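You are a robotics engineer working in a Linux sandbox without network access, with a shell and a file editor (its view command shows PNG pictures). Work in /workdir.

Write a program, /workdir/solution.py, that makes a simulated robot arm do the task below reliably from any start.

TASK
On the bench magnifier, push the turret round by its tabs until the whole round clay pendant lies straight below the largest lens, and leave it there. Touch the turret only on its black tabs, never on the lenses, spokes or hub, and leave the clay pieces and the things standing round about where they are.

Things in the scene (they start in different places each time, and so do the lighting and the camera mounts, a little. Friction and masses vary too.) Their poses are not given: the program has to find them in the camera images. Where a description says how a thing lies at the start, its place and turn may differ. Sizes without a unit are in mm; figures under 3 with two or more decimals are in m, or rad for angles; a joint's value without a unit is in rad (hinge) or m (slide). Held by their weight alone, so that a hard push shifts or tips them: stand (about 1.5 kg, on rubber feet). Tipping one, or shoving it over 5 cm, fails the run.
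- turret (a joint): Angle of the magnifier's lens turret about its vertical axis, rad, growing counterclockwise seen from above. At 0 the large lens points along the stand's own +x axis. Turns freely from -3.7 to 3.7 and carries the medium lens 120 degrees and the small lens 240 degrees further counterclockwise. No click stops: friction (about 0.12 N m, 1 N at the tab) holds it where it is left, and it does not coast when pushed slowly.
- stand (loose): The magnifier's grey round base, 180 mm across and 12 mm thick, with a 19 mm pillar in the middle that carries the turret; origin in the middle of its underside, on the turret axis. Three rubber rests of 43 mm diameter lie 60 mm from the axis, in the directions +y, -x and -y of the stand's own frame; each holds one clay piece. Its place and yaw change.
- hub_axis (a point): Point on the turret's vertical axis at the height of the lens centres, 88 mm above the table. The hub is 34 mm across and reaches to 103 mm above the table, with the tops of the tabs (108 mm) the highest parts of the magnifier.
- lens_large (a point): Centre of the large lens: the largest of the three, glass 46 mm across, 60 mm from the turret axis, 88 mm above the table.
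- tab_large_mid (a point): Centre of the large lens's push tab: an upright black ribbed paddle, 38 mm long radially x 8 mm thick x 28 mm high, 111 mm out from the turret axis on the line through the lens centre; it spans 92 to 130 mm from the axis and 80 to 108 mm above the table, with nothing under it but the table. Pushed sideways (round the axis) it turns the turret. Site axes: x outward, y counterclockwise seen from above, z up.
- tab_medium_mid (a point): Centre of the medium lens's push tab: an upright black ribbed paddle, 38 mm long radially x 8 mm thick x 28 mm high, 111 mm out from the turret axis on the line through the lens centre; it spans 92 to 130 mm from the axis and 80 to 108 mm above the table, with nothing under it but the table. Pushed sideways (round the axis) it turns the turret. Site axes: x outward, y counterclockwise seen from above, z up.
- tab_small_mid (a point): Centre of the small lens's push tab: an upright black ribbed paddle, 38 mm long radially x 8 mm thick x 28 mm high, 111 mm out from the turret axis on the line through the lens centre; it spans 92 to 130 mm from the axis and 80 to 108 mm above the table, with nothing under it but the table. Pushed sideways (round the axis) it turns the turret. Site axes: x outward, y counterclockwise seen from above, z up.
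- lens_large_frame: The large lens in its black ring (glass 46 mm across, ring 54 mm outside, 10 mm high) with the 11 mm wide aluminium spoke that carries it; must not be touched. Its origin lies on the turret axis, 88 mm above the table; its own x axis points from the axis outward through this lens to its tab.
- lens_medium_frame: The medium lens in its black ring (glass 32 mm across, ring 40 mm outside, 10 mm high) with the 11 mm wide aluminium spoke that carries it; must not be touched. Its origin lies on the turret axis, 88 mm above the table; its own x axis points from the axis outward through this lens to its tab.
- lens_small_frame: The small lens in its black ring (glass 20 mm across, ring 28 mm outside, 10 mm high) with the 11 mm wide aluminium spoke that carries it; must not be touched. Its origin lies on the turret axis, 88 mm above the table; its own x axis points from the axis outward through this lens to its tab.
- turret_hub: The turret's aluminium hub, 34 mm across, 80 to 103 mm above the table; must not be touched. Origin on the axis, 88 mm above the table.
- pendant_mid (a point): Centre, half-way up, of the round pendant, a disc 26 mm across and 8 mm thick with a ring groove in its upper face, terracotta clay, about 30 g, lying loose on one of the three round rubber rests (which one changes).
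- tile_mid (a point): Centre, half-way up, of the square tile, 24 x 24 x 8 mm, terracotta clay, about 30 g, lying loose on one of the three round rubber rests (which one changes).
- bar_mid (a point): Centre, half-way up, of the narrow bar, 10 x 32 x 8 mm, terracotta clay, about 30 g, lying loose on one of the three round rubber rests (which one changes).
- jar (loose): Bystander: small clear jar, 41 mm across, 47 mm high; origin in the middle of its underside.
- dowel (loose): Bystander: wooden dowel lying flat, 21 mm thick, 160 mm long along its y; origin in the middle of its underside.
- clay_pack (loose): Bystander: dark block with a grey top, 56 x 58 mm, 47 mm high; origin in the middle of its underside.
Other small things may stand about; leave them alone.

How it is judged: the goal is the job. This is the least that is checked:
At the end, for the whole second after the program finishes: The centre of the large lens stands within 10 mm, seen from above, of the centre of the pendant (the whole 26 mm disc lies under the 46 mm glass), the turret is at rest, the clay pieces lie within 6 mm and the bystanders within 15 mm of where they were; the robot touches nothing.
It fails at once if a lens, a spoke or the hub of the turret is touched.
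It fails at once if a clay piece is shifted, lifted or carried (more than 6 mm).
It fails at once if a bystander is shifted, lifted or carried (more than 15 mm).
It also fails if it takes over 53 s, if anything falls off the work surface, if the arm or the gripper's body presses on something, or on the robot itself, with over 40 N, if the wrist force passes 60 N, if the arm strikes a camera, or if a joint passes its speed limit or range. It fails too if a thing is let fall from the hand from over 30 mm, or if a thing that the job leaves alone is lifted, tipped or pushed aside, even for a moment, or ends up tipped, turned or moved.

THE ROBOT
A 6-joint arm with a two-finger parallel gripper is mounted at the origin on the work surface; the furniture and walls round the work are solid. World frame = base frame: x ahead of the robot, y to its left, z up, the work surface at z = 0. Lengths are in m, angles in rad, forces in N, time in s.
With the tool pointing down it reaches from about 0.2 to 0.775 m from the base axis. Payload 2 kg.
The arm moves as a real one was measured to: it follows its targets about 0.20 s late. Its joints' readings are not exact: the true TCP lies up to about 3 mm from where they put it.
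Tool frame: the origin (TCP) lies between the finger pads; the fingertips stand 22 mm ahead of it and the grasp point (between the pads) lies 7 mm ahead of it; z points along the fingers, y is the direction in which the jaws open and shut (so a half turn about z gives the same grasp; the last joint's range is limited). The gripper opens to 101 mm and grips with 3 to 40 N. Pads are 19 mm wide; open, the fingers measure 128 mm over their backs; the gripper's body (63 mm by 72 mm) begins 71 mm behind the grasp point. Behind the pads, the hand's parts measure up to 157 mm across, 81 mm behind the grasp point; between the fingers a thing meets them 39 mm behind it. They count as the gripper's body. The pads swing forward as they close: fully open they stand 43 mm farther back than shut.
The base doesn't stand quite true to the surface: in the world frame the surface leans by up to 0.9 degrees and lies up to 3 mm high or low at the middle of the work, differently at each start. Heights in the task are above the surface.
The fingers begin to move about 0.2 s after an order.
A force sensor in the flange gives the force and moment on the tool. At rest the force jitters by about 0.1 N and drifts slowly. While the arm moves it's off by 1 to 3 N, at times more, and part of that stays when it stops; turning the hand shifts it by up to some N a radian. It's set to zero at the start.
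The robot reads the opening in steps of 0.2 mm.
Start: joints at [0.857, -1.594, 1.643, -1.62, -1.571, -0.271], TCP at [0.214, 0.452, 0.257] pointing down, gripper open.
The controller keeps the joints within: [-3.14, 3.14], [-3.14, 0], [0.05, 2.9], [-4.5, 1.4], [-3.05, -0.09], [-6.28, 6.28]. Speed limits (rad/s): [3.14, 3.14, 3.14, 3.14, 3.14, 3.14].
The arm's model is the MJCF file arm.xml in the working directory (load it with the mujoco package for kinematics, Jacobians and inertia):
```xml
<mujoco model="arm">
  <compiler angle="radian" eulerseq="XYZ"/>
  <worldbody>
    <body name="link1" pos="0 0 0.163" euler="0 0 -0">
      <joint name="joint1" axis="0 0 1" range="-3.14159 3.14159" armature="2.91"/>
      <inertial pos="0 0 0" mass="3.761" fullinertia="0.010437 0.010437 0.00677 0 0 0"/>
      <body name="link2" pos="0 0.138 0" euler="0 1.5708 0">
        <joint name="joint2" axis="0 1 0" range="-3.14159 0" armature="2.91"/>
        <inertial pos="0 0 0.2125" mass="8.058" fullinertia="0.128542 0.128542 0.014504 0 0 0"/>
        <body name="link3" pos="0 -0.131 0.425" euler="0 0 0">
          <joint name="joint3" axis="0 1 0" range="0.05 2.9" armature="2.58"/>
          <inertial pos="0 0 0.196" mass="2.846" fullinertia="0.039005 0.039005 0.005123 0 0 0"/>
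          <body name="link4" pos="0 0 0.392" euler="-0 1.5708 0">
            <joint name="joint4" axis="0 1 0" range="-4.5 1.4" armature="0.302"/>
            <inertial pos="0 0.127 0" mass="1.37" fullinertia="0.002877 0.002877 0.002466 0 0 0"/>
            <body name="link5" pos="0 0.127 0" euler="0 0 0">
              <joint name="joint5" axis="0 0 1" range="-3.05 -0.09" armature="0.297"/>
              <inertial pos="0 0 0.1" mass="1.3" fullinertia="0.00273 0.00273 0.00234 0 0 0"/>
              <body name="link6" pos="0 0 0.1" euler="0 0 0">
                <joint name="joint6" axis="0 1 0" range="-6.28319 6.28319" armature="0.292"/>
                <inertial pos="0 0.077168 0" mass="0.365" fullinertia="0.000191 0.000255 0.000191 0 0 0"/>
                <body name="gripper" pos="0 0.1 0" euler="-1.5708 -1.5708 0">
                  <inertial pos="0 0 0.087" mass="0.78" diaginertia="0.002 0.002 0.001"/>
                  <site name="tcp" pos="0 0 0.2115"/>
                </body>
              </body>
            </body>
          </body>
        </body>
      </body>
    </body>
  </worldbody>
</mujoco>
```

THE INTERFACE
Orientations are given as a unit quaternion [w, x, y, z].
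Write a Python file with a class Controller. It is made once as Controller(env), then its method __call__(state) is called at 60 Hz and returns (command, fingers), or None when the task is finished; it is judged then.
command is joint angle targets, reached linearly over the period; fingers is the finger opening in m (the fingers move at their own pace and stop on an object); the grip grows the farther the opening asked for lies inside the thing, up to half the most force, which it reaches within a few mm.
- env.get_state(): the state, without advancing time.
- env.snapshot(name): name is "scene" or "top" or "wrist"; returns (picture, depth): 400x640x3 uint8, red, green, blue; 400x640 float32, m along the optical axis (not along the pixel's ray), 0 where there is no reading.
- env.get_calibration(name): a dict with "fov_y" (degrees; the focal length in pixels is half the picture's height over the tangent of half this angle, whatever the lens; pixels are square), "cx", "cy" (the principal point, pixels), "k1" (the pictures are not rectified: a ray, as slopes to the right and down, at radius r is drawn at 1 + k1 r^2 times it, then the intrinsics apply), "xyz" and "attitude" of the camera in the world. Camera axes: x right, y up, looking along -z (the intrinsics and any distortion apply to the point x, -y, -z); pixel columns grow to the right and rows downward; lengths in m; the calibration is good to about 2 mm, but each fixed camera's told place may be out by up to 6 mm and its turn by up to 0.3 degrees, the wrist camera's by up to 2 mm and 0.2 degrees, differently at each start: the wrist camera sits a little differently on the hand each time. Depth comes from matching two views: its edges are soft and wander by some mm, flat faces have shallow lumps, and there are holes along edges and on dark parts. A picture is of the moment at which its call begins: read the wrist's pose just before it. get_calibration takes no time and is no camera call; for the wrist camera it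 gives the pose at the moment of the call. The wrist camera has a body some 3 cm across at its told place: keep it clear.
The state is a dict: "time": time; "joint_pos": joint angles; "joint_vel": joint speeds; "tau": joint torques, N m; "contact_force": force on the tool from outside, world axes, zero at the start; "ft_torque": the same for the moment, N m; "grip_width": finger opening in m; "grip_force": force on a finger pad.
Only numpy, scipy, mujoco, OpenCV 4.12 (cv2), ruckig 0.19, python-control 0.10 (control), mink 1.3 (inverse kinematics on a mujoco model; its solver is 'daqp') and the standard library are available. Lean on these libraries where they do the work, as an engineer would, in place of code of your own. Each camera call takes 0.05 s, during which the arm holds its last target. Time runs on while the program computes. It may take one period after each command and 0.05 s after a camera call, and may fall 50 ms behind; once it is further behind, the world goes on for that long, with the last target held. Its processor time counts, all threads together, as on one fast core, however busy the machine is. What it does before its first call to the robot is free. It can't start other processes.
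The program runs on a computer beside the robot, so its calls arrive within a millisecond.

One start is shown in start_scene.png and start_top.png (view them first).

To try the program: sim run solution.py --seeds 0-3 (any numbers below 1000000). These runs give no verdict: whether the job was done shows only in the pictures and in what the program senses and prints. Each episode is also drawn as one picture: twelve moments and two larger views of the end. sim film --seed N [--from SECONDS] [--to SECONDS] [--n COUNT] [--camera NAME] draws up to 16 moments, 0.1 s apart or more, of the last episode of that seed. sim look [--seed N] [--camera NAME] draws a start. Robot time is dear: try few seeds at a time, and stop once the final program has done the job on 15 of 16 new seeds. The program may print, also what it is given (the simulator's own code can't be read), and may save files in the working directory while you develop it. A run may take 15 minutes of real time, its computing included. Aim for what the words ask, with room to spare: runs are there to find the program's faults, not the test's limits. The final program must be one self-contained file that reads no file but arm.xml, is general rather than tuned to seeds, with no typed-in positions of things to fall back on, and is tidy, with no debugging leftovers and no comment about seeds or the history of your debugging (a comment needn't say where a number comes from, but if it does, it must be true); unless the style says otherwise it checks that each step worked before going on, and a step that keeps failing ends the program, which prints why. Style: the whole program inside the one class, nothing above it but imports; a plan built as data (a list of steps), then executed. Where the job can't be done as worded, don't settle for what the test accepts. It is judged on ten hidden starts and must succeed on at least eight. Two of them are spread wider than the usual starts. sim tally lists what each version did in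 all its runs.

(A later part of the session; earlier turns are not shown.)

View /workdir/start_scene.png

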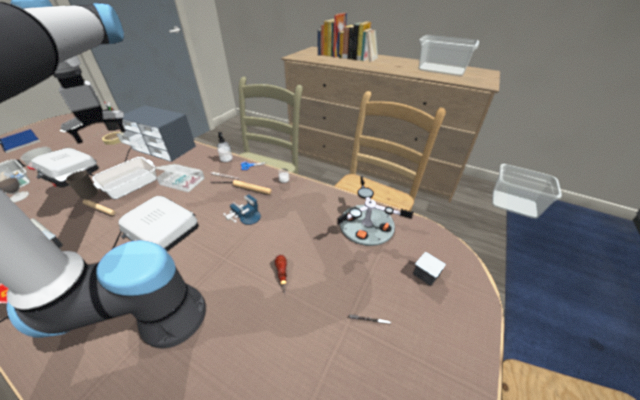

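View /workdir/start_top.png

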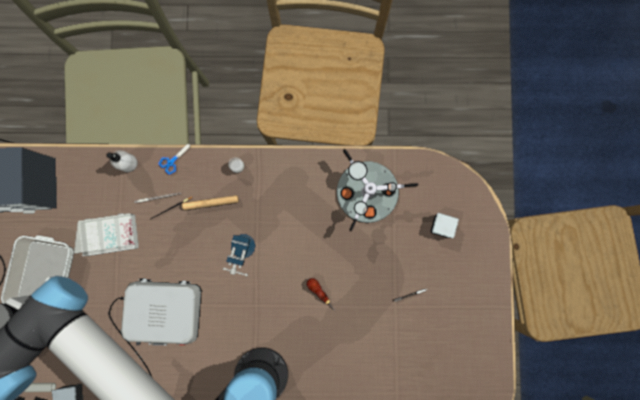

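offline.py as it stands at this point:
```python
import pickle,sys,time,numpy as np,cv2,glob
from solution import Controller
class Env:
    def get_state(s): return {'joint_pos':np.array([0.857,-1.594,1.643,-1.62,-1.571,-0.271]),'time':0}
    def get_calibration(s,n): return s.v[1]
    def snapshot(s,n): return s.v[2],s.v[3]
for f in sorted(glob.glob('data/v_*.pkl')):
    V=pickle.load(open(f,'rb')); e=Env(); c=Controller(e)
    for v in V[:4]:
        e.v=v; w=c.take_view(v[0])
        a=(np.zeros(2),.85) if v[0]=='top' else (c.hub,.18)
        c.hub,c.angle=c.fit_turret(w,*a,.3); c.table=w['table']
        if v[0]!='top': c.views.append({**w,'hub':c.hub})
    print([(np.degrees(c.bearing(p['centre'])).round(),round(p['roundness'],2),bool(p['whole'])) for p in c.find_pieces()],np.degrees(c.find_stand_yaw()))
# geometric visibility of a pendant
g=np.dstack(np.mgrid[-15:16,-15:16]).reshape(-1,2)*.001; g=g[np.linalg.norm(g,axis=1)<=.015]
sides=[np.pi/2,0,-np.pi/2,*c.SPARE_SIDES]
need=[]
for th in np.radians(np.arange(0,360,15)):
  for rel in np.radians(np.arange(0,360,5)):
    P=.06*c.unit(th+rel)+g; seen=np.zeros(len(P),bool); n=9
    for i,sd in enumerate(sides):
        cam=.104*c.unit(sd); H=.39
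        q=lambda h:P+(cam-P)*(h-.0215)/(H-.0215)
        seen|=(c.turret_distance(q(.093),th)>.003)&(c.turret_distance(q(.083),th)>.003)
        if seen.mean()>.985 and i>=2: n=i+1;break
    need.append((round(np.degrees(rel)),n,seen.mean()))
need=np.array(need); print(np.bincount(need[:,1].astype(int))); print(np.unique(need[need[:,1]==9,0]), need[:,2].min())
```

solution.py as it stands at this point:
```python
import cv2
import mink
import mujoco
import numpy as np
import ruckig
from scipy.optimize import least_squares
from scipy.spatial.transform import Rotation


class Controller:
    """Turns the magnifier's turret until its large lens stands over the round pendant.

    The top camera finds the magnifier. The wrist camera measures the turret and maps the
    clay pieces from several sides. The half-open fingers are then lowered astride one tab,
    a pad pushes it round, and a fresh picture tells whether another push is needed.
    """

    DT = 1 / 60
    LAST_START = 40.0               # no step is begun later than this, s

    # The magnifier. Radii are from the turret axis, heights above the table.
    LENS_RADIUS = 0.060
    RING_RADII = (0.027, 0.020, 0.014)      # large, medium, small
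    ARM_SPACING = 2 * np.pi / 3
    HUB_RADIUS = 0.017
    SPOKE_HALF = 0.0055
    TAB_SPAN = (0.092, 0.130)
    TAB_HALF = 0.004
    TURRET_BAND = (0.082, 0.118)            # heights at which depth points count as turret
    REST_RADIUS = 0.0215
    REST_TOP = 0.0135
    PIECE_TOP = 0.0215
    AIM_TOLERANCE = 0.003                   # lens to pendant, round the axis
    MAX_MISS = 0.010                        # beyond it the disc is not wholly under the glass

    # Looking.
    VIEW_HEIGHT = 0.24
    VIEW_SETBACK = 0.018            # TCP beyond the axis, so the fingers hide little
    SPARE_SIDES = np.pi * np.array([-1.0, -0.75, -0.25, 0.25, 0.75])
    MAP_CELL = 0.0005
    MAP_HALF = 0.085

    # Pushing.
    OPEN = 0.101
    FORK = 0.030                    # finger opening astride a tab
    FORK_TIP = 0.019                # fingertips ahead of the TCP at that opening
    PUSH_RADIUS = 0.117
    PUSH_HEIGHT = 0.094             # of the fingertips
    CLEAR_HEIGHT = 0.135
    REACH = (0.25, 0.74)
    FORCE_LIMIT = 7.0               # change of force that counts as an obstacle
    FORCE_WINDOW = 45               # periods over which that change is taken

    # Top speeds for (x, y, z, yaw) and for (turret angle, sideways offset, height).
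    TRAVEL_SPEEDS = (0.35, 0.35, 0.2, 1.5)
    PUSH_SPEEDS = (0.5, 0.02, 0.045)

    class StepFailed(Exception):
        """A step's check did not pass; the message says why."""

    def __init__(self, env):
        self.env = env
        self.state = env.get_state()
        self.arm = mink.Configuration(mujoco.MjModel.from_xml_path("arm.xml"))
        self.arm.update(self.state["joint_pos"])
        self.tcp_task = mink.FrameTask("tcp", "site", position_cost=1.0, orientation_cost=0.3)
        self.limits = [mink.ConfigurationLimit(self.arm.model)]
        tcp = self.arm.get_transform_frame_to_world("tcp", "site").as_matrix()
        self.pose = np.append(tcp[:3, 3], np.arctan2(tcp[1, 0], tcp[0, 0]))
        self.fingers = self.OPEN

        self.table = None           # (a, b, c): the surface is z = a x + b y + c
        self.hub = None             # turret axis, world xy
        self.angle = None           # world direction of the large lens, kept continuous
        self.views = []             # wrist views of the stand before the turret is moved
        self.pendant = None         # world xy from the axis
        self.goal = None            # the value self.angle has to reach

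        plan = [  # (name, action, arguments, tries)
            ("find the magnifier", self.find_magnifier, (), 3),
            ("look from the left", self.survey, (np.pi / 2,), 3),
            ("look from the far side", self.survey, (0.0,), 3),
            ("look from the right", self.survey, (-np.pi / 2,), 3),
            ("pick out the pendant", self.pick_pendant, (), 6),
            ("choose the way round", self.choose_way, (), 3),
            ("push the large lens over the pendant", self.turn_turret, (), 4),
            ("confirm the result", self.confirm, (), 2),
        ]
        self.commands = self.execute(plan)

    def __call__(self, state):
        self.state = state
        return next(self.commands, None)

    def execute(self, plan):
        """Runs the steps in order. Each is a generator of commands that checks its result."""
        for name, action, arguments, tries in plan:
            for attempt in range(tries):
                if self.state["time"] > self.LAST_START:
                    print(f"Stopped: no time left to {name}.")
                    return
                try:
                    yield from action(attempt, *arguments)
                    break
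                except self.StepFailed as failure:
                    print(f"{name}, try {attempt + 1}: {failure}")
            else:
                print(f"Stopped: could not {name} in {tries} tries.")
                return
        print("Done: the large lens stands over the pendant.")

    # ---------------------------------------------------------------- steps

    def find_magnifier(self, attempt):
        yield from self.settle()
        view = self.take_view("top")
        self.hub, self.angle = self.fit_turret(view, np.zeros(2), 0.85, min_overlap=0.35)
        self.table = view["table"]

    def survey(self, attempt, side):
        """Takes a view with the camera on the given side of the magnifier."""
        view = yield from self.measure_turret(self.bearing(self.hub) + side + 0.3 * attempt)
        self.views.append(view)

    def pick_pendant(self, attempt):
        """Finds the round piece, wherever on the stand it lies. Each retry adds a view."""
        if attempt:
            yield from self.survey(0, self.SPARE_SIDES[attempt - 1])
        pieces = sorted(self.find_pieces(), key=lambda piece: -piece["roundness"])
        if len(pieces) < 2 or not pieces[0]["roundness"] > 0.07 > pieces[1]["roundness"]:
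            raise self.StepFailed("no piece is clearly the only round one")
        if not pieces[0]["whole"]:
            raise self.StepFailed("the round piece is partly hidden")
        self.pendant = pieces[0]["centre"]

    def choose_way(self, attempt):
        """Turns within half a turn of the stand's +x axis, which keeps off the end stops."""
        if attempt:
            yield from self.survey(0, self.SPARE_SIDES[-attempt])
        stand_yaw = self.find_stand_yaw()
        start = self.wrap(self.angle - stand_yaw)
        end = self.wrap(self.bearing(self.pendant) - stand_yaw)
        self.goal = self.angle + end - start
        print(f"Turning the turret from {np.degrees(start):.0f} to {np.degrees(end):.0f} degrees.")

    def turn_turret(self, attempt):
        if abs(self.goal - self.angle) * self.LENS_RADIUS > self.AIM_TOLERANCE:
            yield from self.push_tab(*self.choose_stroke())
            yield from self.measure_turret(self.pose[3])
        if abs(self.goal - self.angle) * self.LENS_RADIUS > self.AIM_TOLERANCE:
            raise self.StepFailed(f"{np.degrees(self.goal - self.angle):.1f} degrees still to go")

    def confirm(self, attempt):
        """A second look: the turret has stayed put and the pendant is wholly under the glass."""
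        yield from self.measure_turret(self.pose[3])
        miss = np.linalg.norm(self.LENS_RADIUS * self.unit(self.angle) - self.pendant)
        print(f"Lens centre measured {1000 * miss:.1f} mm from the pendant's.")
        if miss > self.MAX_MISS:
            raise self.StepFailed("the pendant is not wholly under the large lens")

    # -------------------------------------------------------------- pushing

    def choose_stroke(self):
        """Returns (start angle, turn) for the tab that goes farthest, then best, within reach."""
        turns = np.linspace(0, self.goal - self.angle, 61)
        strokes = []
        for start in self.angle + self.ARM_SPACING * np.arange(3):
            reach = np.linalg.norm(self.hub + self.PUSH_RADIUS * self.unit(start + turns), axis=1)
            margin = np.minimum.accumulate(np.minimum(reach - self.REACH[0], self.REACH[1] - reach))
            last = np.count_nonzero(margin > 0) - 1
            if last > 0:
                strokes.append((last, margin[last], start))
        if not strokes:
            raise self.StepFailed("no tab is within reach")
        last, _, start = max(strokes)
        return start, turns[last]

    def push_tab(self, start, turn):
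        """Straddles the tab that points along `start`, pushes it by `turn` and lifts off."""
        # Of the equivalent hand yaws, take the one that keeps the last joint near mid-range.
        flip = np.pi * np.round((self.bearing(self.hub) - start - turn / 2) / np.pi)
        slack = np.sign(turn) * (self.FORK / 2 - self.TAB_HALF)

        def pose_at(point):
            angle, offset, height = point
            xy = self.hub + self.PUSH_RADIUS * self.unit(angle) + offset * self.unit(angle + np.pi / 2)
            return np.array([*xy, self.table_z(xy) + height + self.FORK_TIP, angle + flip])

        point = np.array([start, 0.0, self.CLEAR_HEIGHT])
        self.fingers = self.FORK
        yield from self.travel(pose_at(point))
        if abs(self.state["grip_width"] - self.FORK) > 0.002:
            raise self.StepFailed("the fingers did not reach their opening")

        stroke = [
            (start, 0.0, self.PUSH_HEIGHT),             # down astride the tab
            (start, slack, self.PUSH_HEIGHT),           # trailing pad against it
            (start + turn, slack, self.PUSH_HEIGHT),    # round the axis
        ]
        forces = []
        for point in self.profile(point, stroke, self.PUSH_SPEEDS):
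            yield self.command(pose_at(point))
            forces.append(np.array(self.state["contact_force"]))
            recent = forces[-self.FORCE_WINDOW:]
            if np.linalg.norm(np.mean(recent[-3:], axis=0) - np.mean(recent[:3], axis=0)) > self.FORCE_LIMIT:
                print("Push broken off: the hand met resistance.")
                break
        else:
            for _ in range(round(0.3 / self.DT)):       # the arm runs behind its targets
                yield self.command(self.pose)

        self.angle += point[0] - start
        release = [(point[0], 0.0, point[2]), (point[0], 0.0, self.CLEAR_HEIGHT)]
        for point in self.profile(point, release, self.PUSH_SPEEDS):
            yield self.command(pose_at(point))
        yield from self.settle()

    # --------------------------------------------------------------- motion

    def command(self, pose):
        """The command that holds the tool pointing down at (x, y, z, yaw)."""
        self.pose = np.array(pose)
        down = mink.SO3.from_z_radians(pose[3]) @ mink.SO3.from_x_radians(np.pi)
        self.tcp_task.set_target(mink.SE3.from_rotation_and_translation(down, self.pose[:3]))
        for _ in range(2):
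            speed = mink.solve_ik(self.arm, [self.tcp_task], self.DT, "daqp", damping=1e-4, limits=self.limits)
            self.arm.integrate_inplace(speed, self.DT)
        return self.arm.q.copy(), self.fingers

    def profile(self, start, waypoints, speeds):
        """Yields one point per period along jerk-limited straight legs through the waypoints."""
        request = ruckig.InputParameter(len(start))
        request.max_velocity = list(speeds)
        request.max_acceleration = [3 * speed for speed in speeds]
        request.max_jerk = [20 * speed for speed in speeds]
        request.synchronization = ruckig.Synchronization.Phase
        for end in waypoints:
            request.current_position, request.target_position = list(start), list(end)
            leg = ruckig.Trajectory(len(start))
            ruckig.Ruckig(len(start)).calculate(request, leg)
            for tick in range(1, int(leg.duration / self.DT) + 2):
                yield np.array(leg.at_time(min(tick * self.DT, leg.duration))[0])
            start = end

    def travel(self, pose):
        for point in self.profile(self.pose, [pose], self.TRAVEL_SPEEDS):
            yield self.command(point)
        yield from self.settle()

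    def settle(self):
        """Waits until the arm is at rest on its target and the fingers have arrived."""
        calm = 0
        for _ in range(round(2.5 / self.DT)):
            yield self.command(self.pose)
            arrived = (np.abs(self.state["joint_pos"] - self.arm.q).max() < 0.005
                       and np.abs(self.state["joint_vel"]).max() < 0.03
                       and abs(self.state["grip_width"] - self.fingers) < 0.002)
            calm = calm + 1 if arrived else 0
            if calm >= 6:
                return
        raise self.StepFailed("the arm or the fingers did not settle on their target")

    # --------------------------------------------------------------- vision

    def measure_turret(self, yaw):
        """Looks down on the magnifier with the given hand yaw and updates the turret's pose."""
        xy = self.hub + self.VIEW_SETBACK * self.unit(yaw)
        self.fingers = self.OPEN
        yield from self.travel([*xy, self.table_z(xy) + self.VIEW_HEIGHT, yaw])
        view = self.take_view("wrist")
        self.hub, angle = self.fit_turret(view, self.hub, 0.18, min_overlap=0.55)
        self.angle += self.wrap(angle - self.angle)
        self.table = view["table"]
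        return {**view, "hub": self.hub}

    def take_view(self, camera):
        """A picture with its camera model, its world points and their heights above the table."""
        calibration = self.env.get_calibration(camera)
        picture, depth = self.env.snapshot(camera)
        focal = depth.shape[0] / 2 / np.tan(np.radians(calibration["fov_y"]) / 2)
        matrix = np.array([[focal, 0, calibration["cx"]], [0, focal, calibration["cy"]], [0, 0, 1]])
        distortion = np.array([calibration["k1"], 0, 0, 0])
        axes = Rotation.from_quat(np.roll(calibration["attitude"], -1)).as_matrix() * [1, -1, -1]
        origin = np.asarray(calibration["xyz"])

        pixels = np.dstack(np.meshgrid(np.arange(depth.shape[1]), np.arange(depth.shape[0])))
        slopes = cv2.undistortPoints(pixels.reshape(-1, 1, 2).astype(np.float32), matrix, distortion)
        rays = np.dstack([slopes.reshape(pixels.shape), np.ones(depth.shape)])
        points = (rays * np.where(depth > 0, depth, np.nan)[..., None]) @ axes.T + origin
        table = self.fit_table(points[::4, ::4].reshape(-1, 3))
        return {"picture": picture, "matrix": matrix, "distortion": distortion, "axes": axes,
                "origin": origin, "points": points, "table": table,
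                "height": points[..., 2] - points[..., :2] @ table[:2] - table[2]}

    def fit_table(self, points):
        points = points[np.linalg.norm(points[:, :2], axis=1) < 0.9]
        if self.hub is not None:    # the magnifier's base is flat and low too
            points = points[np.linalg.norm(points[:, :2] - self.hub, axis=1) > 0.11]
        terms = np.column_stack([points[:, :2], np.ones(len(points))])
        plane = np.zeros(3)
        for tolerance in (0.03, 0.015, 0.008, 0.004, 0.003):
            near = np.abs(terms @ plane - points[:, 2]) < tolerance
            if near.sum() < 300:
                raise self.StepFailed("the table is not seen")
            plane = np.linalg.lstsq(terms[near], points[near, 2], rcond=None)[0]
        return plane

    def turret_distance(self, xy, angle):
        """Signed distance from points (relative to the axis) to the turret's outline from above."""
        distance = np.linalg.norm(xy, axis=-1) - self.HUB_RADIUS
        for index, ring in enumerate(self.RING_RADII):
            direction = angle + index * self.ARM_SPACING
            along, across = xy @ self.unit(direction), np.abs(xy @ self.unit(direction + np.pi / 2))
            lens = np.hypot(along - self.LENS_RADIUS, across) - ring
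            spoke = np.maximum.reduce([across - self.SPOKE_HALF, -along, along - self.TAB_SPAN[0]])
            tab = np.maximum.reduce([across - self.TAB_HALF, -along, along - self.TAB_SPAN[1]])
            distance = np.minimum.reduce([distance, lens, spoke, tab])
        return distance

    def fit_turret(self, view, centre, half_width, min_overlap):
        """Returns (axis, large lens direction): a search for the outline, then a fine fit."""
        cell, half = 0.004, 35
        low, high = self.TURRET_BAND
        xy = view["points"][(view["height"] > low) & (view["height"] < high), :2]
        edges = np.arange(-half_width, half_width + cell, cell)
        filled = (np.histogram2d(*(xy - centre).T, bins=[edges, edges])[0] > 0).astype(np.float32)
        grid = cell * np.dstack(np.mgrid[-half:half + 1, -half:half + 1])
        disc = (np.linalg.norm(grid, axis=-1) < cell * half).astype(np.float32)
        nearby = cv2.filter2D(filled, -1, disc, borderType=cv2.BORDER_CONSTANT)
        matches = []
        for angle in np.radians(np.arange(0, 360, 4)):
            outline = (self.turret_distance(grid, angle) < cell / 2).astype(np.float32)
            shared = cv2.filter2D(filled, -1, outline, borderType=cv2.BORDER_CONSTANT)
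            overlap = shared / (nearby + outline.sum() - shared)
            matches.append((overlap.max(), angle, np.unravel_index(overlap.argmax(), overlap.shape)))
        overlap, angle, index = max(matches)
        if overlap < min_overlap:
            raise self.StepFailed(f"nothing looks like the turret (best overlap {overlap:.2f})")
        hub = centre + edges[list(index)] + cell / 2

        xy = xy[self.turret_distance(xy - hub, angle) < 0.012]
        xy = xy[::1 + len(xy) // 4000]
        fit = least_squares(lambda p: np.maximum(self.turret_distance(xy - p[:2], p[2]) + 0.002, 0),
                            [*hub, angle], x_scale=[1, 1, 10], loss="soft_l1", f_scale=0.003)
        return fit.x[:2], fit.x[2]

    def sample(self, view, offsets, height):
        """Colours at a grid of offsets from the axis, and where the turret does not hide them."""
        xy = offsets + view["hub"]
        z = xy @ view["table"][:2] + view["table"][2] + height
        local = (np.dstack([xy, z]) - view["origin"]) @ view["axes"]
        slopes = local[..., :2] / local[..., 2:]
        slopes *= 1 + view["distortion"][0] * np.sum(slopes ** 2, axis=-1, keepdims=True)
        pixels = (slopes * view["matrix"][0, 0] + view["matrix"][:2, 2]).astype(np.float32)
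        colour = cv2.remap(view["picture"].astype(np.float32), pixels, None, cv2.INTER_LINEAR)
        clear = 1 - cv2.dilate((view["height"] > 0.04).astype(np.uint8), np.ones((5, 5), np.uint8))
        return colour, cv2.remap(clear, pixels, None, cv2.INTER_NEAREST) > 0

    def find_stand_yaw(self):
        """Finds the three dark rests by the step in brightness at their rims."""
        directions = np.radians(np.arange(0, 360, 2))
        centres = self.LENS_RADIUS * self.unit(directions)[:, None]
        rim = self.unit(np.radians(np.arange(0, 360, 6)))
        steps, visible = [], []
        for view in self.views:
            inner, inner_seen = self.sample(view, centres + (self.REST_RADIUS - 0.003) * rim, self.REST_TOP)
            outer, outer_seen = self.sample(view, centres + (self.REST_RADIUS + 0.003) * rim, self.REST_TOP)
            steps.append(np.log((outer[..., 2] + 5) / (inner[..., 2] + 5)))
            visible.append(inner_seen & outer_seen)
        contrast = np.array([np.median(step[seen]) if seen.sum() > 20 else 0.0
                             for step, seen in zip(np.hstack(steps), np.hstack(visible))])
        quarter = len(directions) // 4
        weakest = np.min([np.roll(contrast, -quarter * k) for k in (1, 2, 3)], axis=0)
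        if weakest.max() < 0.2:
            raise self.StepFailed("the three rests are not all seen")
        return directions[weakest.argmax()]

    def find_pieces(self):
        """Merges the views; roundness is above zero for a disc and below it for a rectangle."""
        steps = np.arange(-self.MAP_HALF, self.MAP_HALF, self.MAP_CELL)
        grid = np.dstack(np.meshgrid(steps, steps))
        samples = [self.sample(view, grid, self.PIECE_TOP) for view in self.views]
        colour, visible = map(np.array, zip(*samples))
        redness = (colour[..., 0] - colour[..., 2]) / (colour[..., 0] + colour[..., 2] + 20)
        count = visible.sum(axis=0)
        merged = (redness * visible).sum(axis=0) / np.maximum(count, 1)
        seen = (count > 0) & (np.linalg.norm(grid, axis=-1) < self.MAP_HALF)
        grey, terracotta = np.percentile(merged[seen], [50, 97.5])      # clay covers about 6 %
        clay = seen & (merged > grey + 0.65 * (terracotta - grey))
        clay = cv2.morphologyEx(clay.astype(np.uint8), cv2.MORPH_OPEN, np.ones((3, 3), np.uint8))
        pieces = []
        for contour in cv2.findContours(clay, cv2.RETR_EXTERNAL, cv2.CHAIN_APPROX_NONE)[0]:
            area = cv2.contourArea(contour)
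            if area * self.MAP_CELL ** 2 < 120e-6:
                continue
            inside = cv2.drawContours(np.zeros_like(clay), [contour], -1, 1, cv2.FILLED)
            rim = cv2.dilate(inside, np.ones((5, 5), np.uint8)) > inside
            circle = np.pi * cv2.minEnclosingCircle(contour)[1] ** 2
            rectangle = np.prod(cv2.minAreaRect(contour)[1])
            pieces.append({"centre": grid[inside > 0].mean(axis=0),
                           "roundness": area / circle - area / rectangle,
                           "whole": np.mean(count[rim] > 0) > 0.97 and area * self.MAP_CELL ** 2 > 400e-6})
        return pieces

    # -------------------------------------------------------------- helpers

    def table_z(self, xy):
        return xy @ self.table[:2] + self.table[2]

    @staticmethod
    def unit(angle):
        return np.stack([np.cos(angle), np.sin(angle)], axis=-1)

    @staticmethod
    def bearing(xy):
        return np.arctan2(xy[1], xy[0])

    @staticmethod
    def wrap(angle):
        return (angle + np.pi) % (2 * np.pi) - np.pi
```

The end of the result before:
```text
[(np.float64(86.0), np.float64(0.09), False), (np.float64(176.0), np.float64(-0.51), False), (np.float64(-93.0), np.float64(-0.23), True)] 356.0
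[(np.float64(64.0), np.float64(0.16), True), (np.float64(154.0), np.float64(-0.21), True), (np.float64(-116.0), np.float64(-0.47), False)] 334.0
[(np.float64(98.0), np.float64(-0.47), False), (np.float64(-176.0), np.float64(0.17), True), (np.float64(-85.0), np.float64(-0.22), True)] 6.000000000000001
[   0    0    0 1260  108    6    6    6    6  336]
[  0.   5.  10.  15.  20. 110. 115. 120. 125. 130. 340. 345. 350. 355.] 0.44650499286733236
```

```bash
cd /workdir; python - <<'E'
s=open('solution.py').read()
def rep(a,b):
    global s
    assert a in s,a
    s=s.replace(a,b)
rep("""    SPARE_SIDES = np.pi * np.array([-1.0, -0.75, -0.25, 0.25, 0.75])
""","""    SPARE_SIDES = np.pi * np.array([-0.5, -0.75, 0.5, 0.75])
    SPARE_TILT = 0.3                # slants the view enough to see under a lens
""")
rep("self.pick_pendant, (), 6)","self.pick_pendant, (), 1 + len(self.SPARE_SIDES))")
rep("self.survey(0, self.SPARE_SIDES[attempt - 1])","self.survey(0, self.SPARE_SIDES[attempt - 1], self.SPARE_TILT)")
rep("self.survey(0, self.SPARE_SIDES[-attempt])","self.survey(0, self.SPARE_SIDES[attempt], self.SPARE_TILT)")
rep("def survey(self, attempt, side):","def survey(self, attempt, side, tilt=0.0):")
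rep("side + 0.3 * attempt)","side + 0.3 * attempt, tilt)")
rep("(x, y, z, yaw) and for","(x, y, z, yaw, tilt) and for")
rep("(0.35, 0.35, 0.2, 1.5)","(0.35, 0.35, 0.2, 1.5, 0.6)")
rep("np.append(tcp[:3, 3], np.arctan2(tcp[1, 0], tcp[0, 0]))","np.array([*tcp[:3, 3], self.bearing(tcp[:2, 0]), 0.0])")
rep("angle + flip])","angle + flip, 0.0])")
rep('''holds the tool pointing down at (x, y, z, yaw)."""''','''holds the tool at (x, y, z, yaw, tilt); at no tilt it points down."""''')
rep("""        down = mink.SO3.from_z_radians(pose[3]) @ mink.SO3.from_x_radians(np.pi)
""","""        attitude = mink.SO3.from_rpy_radians(np.pi, pose[4], pose[3])
""")
rep("translation(down,","translation(attitude,")
rep('''def measure_turret(self, yaw):
        """Looks down on the magnifier with the given hand yaw and updates the turret's pose."""
        xy = self.hub + self.VIEW_SETBACK * self.unit(yaw)
''','''def measure_turret(self, yaw, tilt=0.0):
        """Looks down on the magnifier, the hand tilted about it, and updates the turret's pose."""
        xy = self.hub + (self.VIEW_SETBACK + self.VIEW_DISTANCE * np.sin(tilt)) * self.unit(yaw)
        z = self.table_z(xy) + self.VIEW_AIM + self.VIEW_DISTANCE * np.cos(tilt)
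''')
rep("[*xy, self.table_z(xy) + self.VIEW_HEIGHT, yaw]","[*xy, z, yaw, tilt]")
rep("    VIEW_HEIGHT = 0.24\n","    VIEW_AIM = 0.06                 # height of the point that the hand tilts about\n    VIEW_DISTANCE = 0.18            # from there to the TCP\n")
rep("""        self.goal = self.angle + end - start
""","""        self.goal = self.angle + end - start
        self.hub = np.mean([view["hub"] for view in self.views], axis=0)
""")
open('solution.py','w').write(s)
s=open('offline.py').read()
s=s.replace("cam=.104*c.unit(sd); H=.39","t=c.SPARE_TILT*(i>2); cam=(.018+.33*np.sin(t)+.086*np.cos(t))*c.unit(sd); H=.06+.33*np.cos(t)-.086*np.sin(t)")
s+="\nc.command([.5,0,.25,0,.3]);[c.command([.5,0,.25,0,.3]) for _ in range(9)];print(c.arm.get_transform_frame_to_world('tcp','site').as_matrix().round(2))"
open('offline.py','w').write(s)
E
python offline.py
cat > dbg.py <<'E'
import numpy as np, cv2, time
E
cat > mk.sh <<'E'
cat solution.py > dbg.py; cat >> dbg.py <<'F'

Base=Controller
class Controller(Base):
    def find_pieces(s):
        P=Base.find_pieces(s)
        print(round(s.state['time'],1),[(int(np.degrees(s.bearing(p['centre']))),int(1e3*np.linalg.norm(p['centre'])),float(round(p['roundness'],2)),bool(p['whole'])) for p in P])
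        return P
    def measure_turret(s,*a):
        v=yield from Base.measure_turret(s,*a)
        print('  view',s.hub.round(4),np.degrees(s.angle).round(1),None if s.goal is None else np.degrees(s.goal).round(1))
        return v
F
E
sh mk.sh; sim run dbg.py --seeds 13,17,23,35
```

```text
[(np.float64(86.0), np.float64(0.09), False), (np.float64(176.0), np.float64(-0.51), False), (np.float64(-93.0), np.float64(-0.23), True)] 356.0
[(np.float64(64.0), np.float64(0.16), True), (np.float64(154.0), np.float64(-0.21), True), (np.float64(-116.0), np.float64(-0.47), False)] 334.0
[(np.float64(98.0), np.float64(-0.47), False), (np.float64(-176.0), np.float64(0.17), True), (np.float64(-85.0), np.float64(-0.22), True)] 6.000000000000001
[   0    0    0 1260  219  125   83   29    0   12]
[  0.   5.  10.  15.  20. 340. 345. 350. 355.] 0.9300998573466477
[[ 0.96 -0.   -0.3   0.5 ]
 [ 0.   -1.    0.    0.  ]
 [-0.3  -0.   -0.96  0.25]
 [ 0.    0.    0.    1.  ]]
seed 13: ran (25.69 s, 1.51 s of it while the program computed)
  peaks (forces smoothed over 0.04 s; joint_speed as a share of its limit): {'wrist_N': 1.89, 'joint_speed': 0.47}
  printed:
      view [ 0.4992 -0.2385] 327.0 None
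      view [ 0.4991 -0.2423] 327.0 None
      view [ 0.4953 -0.2427] 326.9 None
    8.0 [(84, 57, -0.19, False), (173, 56, 0.09, True), (-95, 58, -0.54, False)]
    Turning the turret from -29 to 178 degrees.
      view [ 0.4967 -0.2379] 534.1 533.8
      view [ 0.4967 -0.2379] 534.0 533.8
    Lens centre measured 3.2 mm from the pendant's.
    Done: the large lens stands over the pendant.
seed 17: ran (24.53 s, 2.2 s of it while the program computed)
  peaks (forces smoothed over 0.04 s; joint_speed as a share of its limit): {'wrist_N': 1.99, 'joint_speed': 0.47}
  printed:
      view [ 0.4853 -0.2099] 333.1 None
      view [ 0.4875 -0.214 ] 333.0 None
      view [ 0.4833 -0.2171] 333.0 None
    8.2 [(83, 58, 0.11, False), (172, 59, -0.5, False), (-95, 57, -0.2, True)]
    pick out the pendant, try 1: the round piece is partly hidden
      view [ 0.4833 -0.2174] 333.1 None
    9.8 [(84, 59, 0.09, True), (172, 59, -0.5, False), (-95, 57, -0.2, True)]
    Turning the turret from -19 to 92 degrees.
      view [ 0.4871 -0.2114] 445.1 444.5
      view [ 0.487  -0.2115] 445.0 444.5
    Lens centre measured 0.8 mm from the pendant's.
    Done: the large lens stands over the pendant.
seed 23: ran (20.95 s, 1.25 s of it while the program computed)
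  peaks (forces smoothed over 0.04 s; joint_speed as a share of its limit): {'wrist_N': 1.83, 'joint_speed': 0.52}
  printed:
      view [ 0.4843 -0.1512] 328.3 None
      view [ 0.4857 -0.1535] 328.3 None
      view [ 0.4832 -0.155 ] 328.4 None
    7.5 [(82, 60, -0.41, False), (18, 58, 0.13, True), (171, 58, -0.18, True)]
    Turning the turret from -24 to 26 degrees.
      view [ 0.4842 -0.151 ] 378.6 378.1
      view [ 0.484  -0.1509] 378.6 378.1
    Lens centre measured 1.2 mm from the pendant's.
    Done: the large lens stands over the pendant.
seed 35: ran (22.02 s, 1.32 s of it while the program computed)
  peaks (forces smoothed over 0.04 s; joint_speed as a share of its limit): {'wrist_N': 1.6, 'joint_speed': 0.51}
  printed:
      view [ 0.5219 -0.2892] 330.1 None
      view [ 0.5227 -0.29  ] 330.0 None
      view [ 0.5218 -0.2913] 329.9 None
    7.9 [(86, 60, -0.16, False), (177, 61, -0.47, False), (-93, 60, 0.16, True)]
    Turning the turret from -28 to -91 degrees.
      view [ 0.5228 -0.2899] 267.1 266.9
      view [ 0.5229 -0.2897] 267.0 266.9
    Lens centre measured 0.7 mm from the pendant's.
    Done: the large lens stands over the pendant.
seed 13 drawn, picture: /workdir/pics/film_11_13.png
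seed 17 drawn, picture: /workdir/pics/film_11_17.png
seed 23 drawn, picture: /workdir/pics/film_11_23.png
seed 35 drawn, picture: /workdir/pics/film_11_35.png
4 run
```

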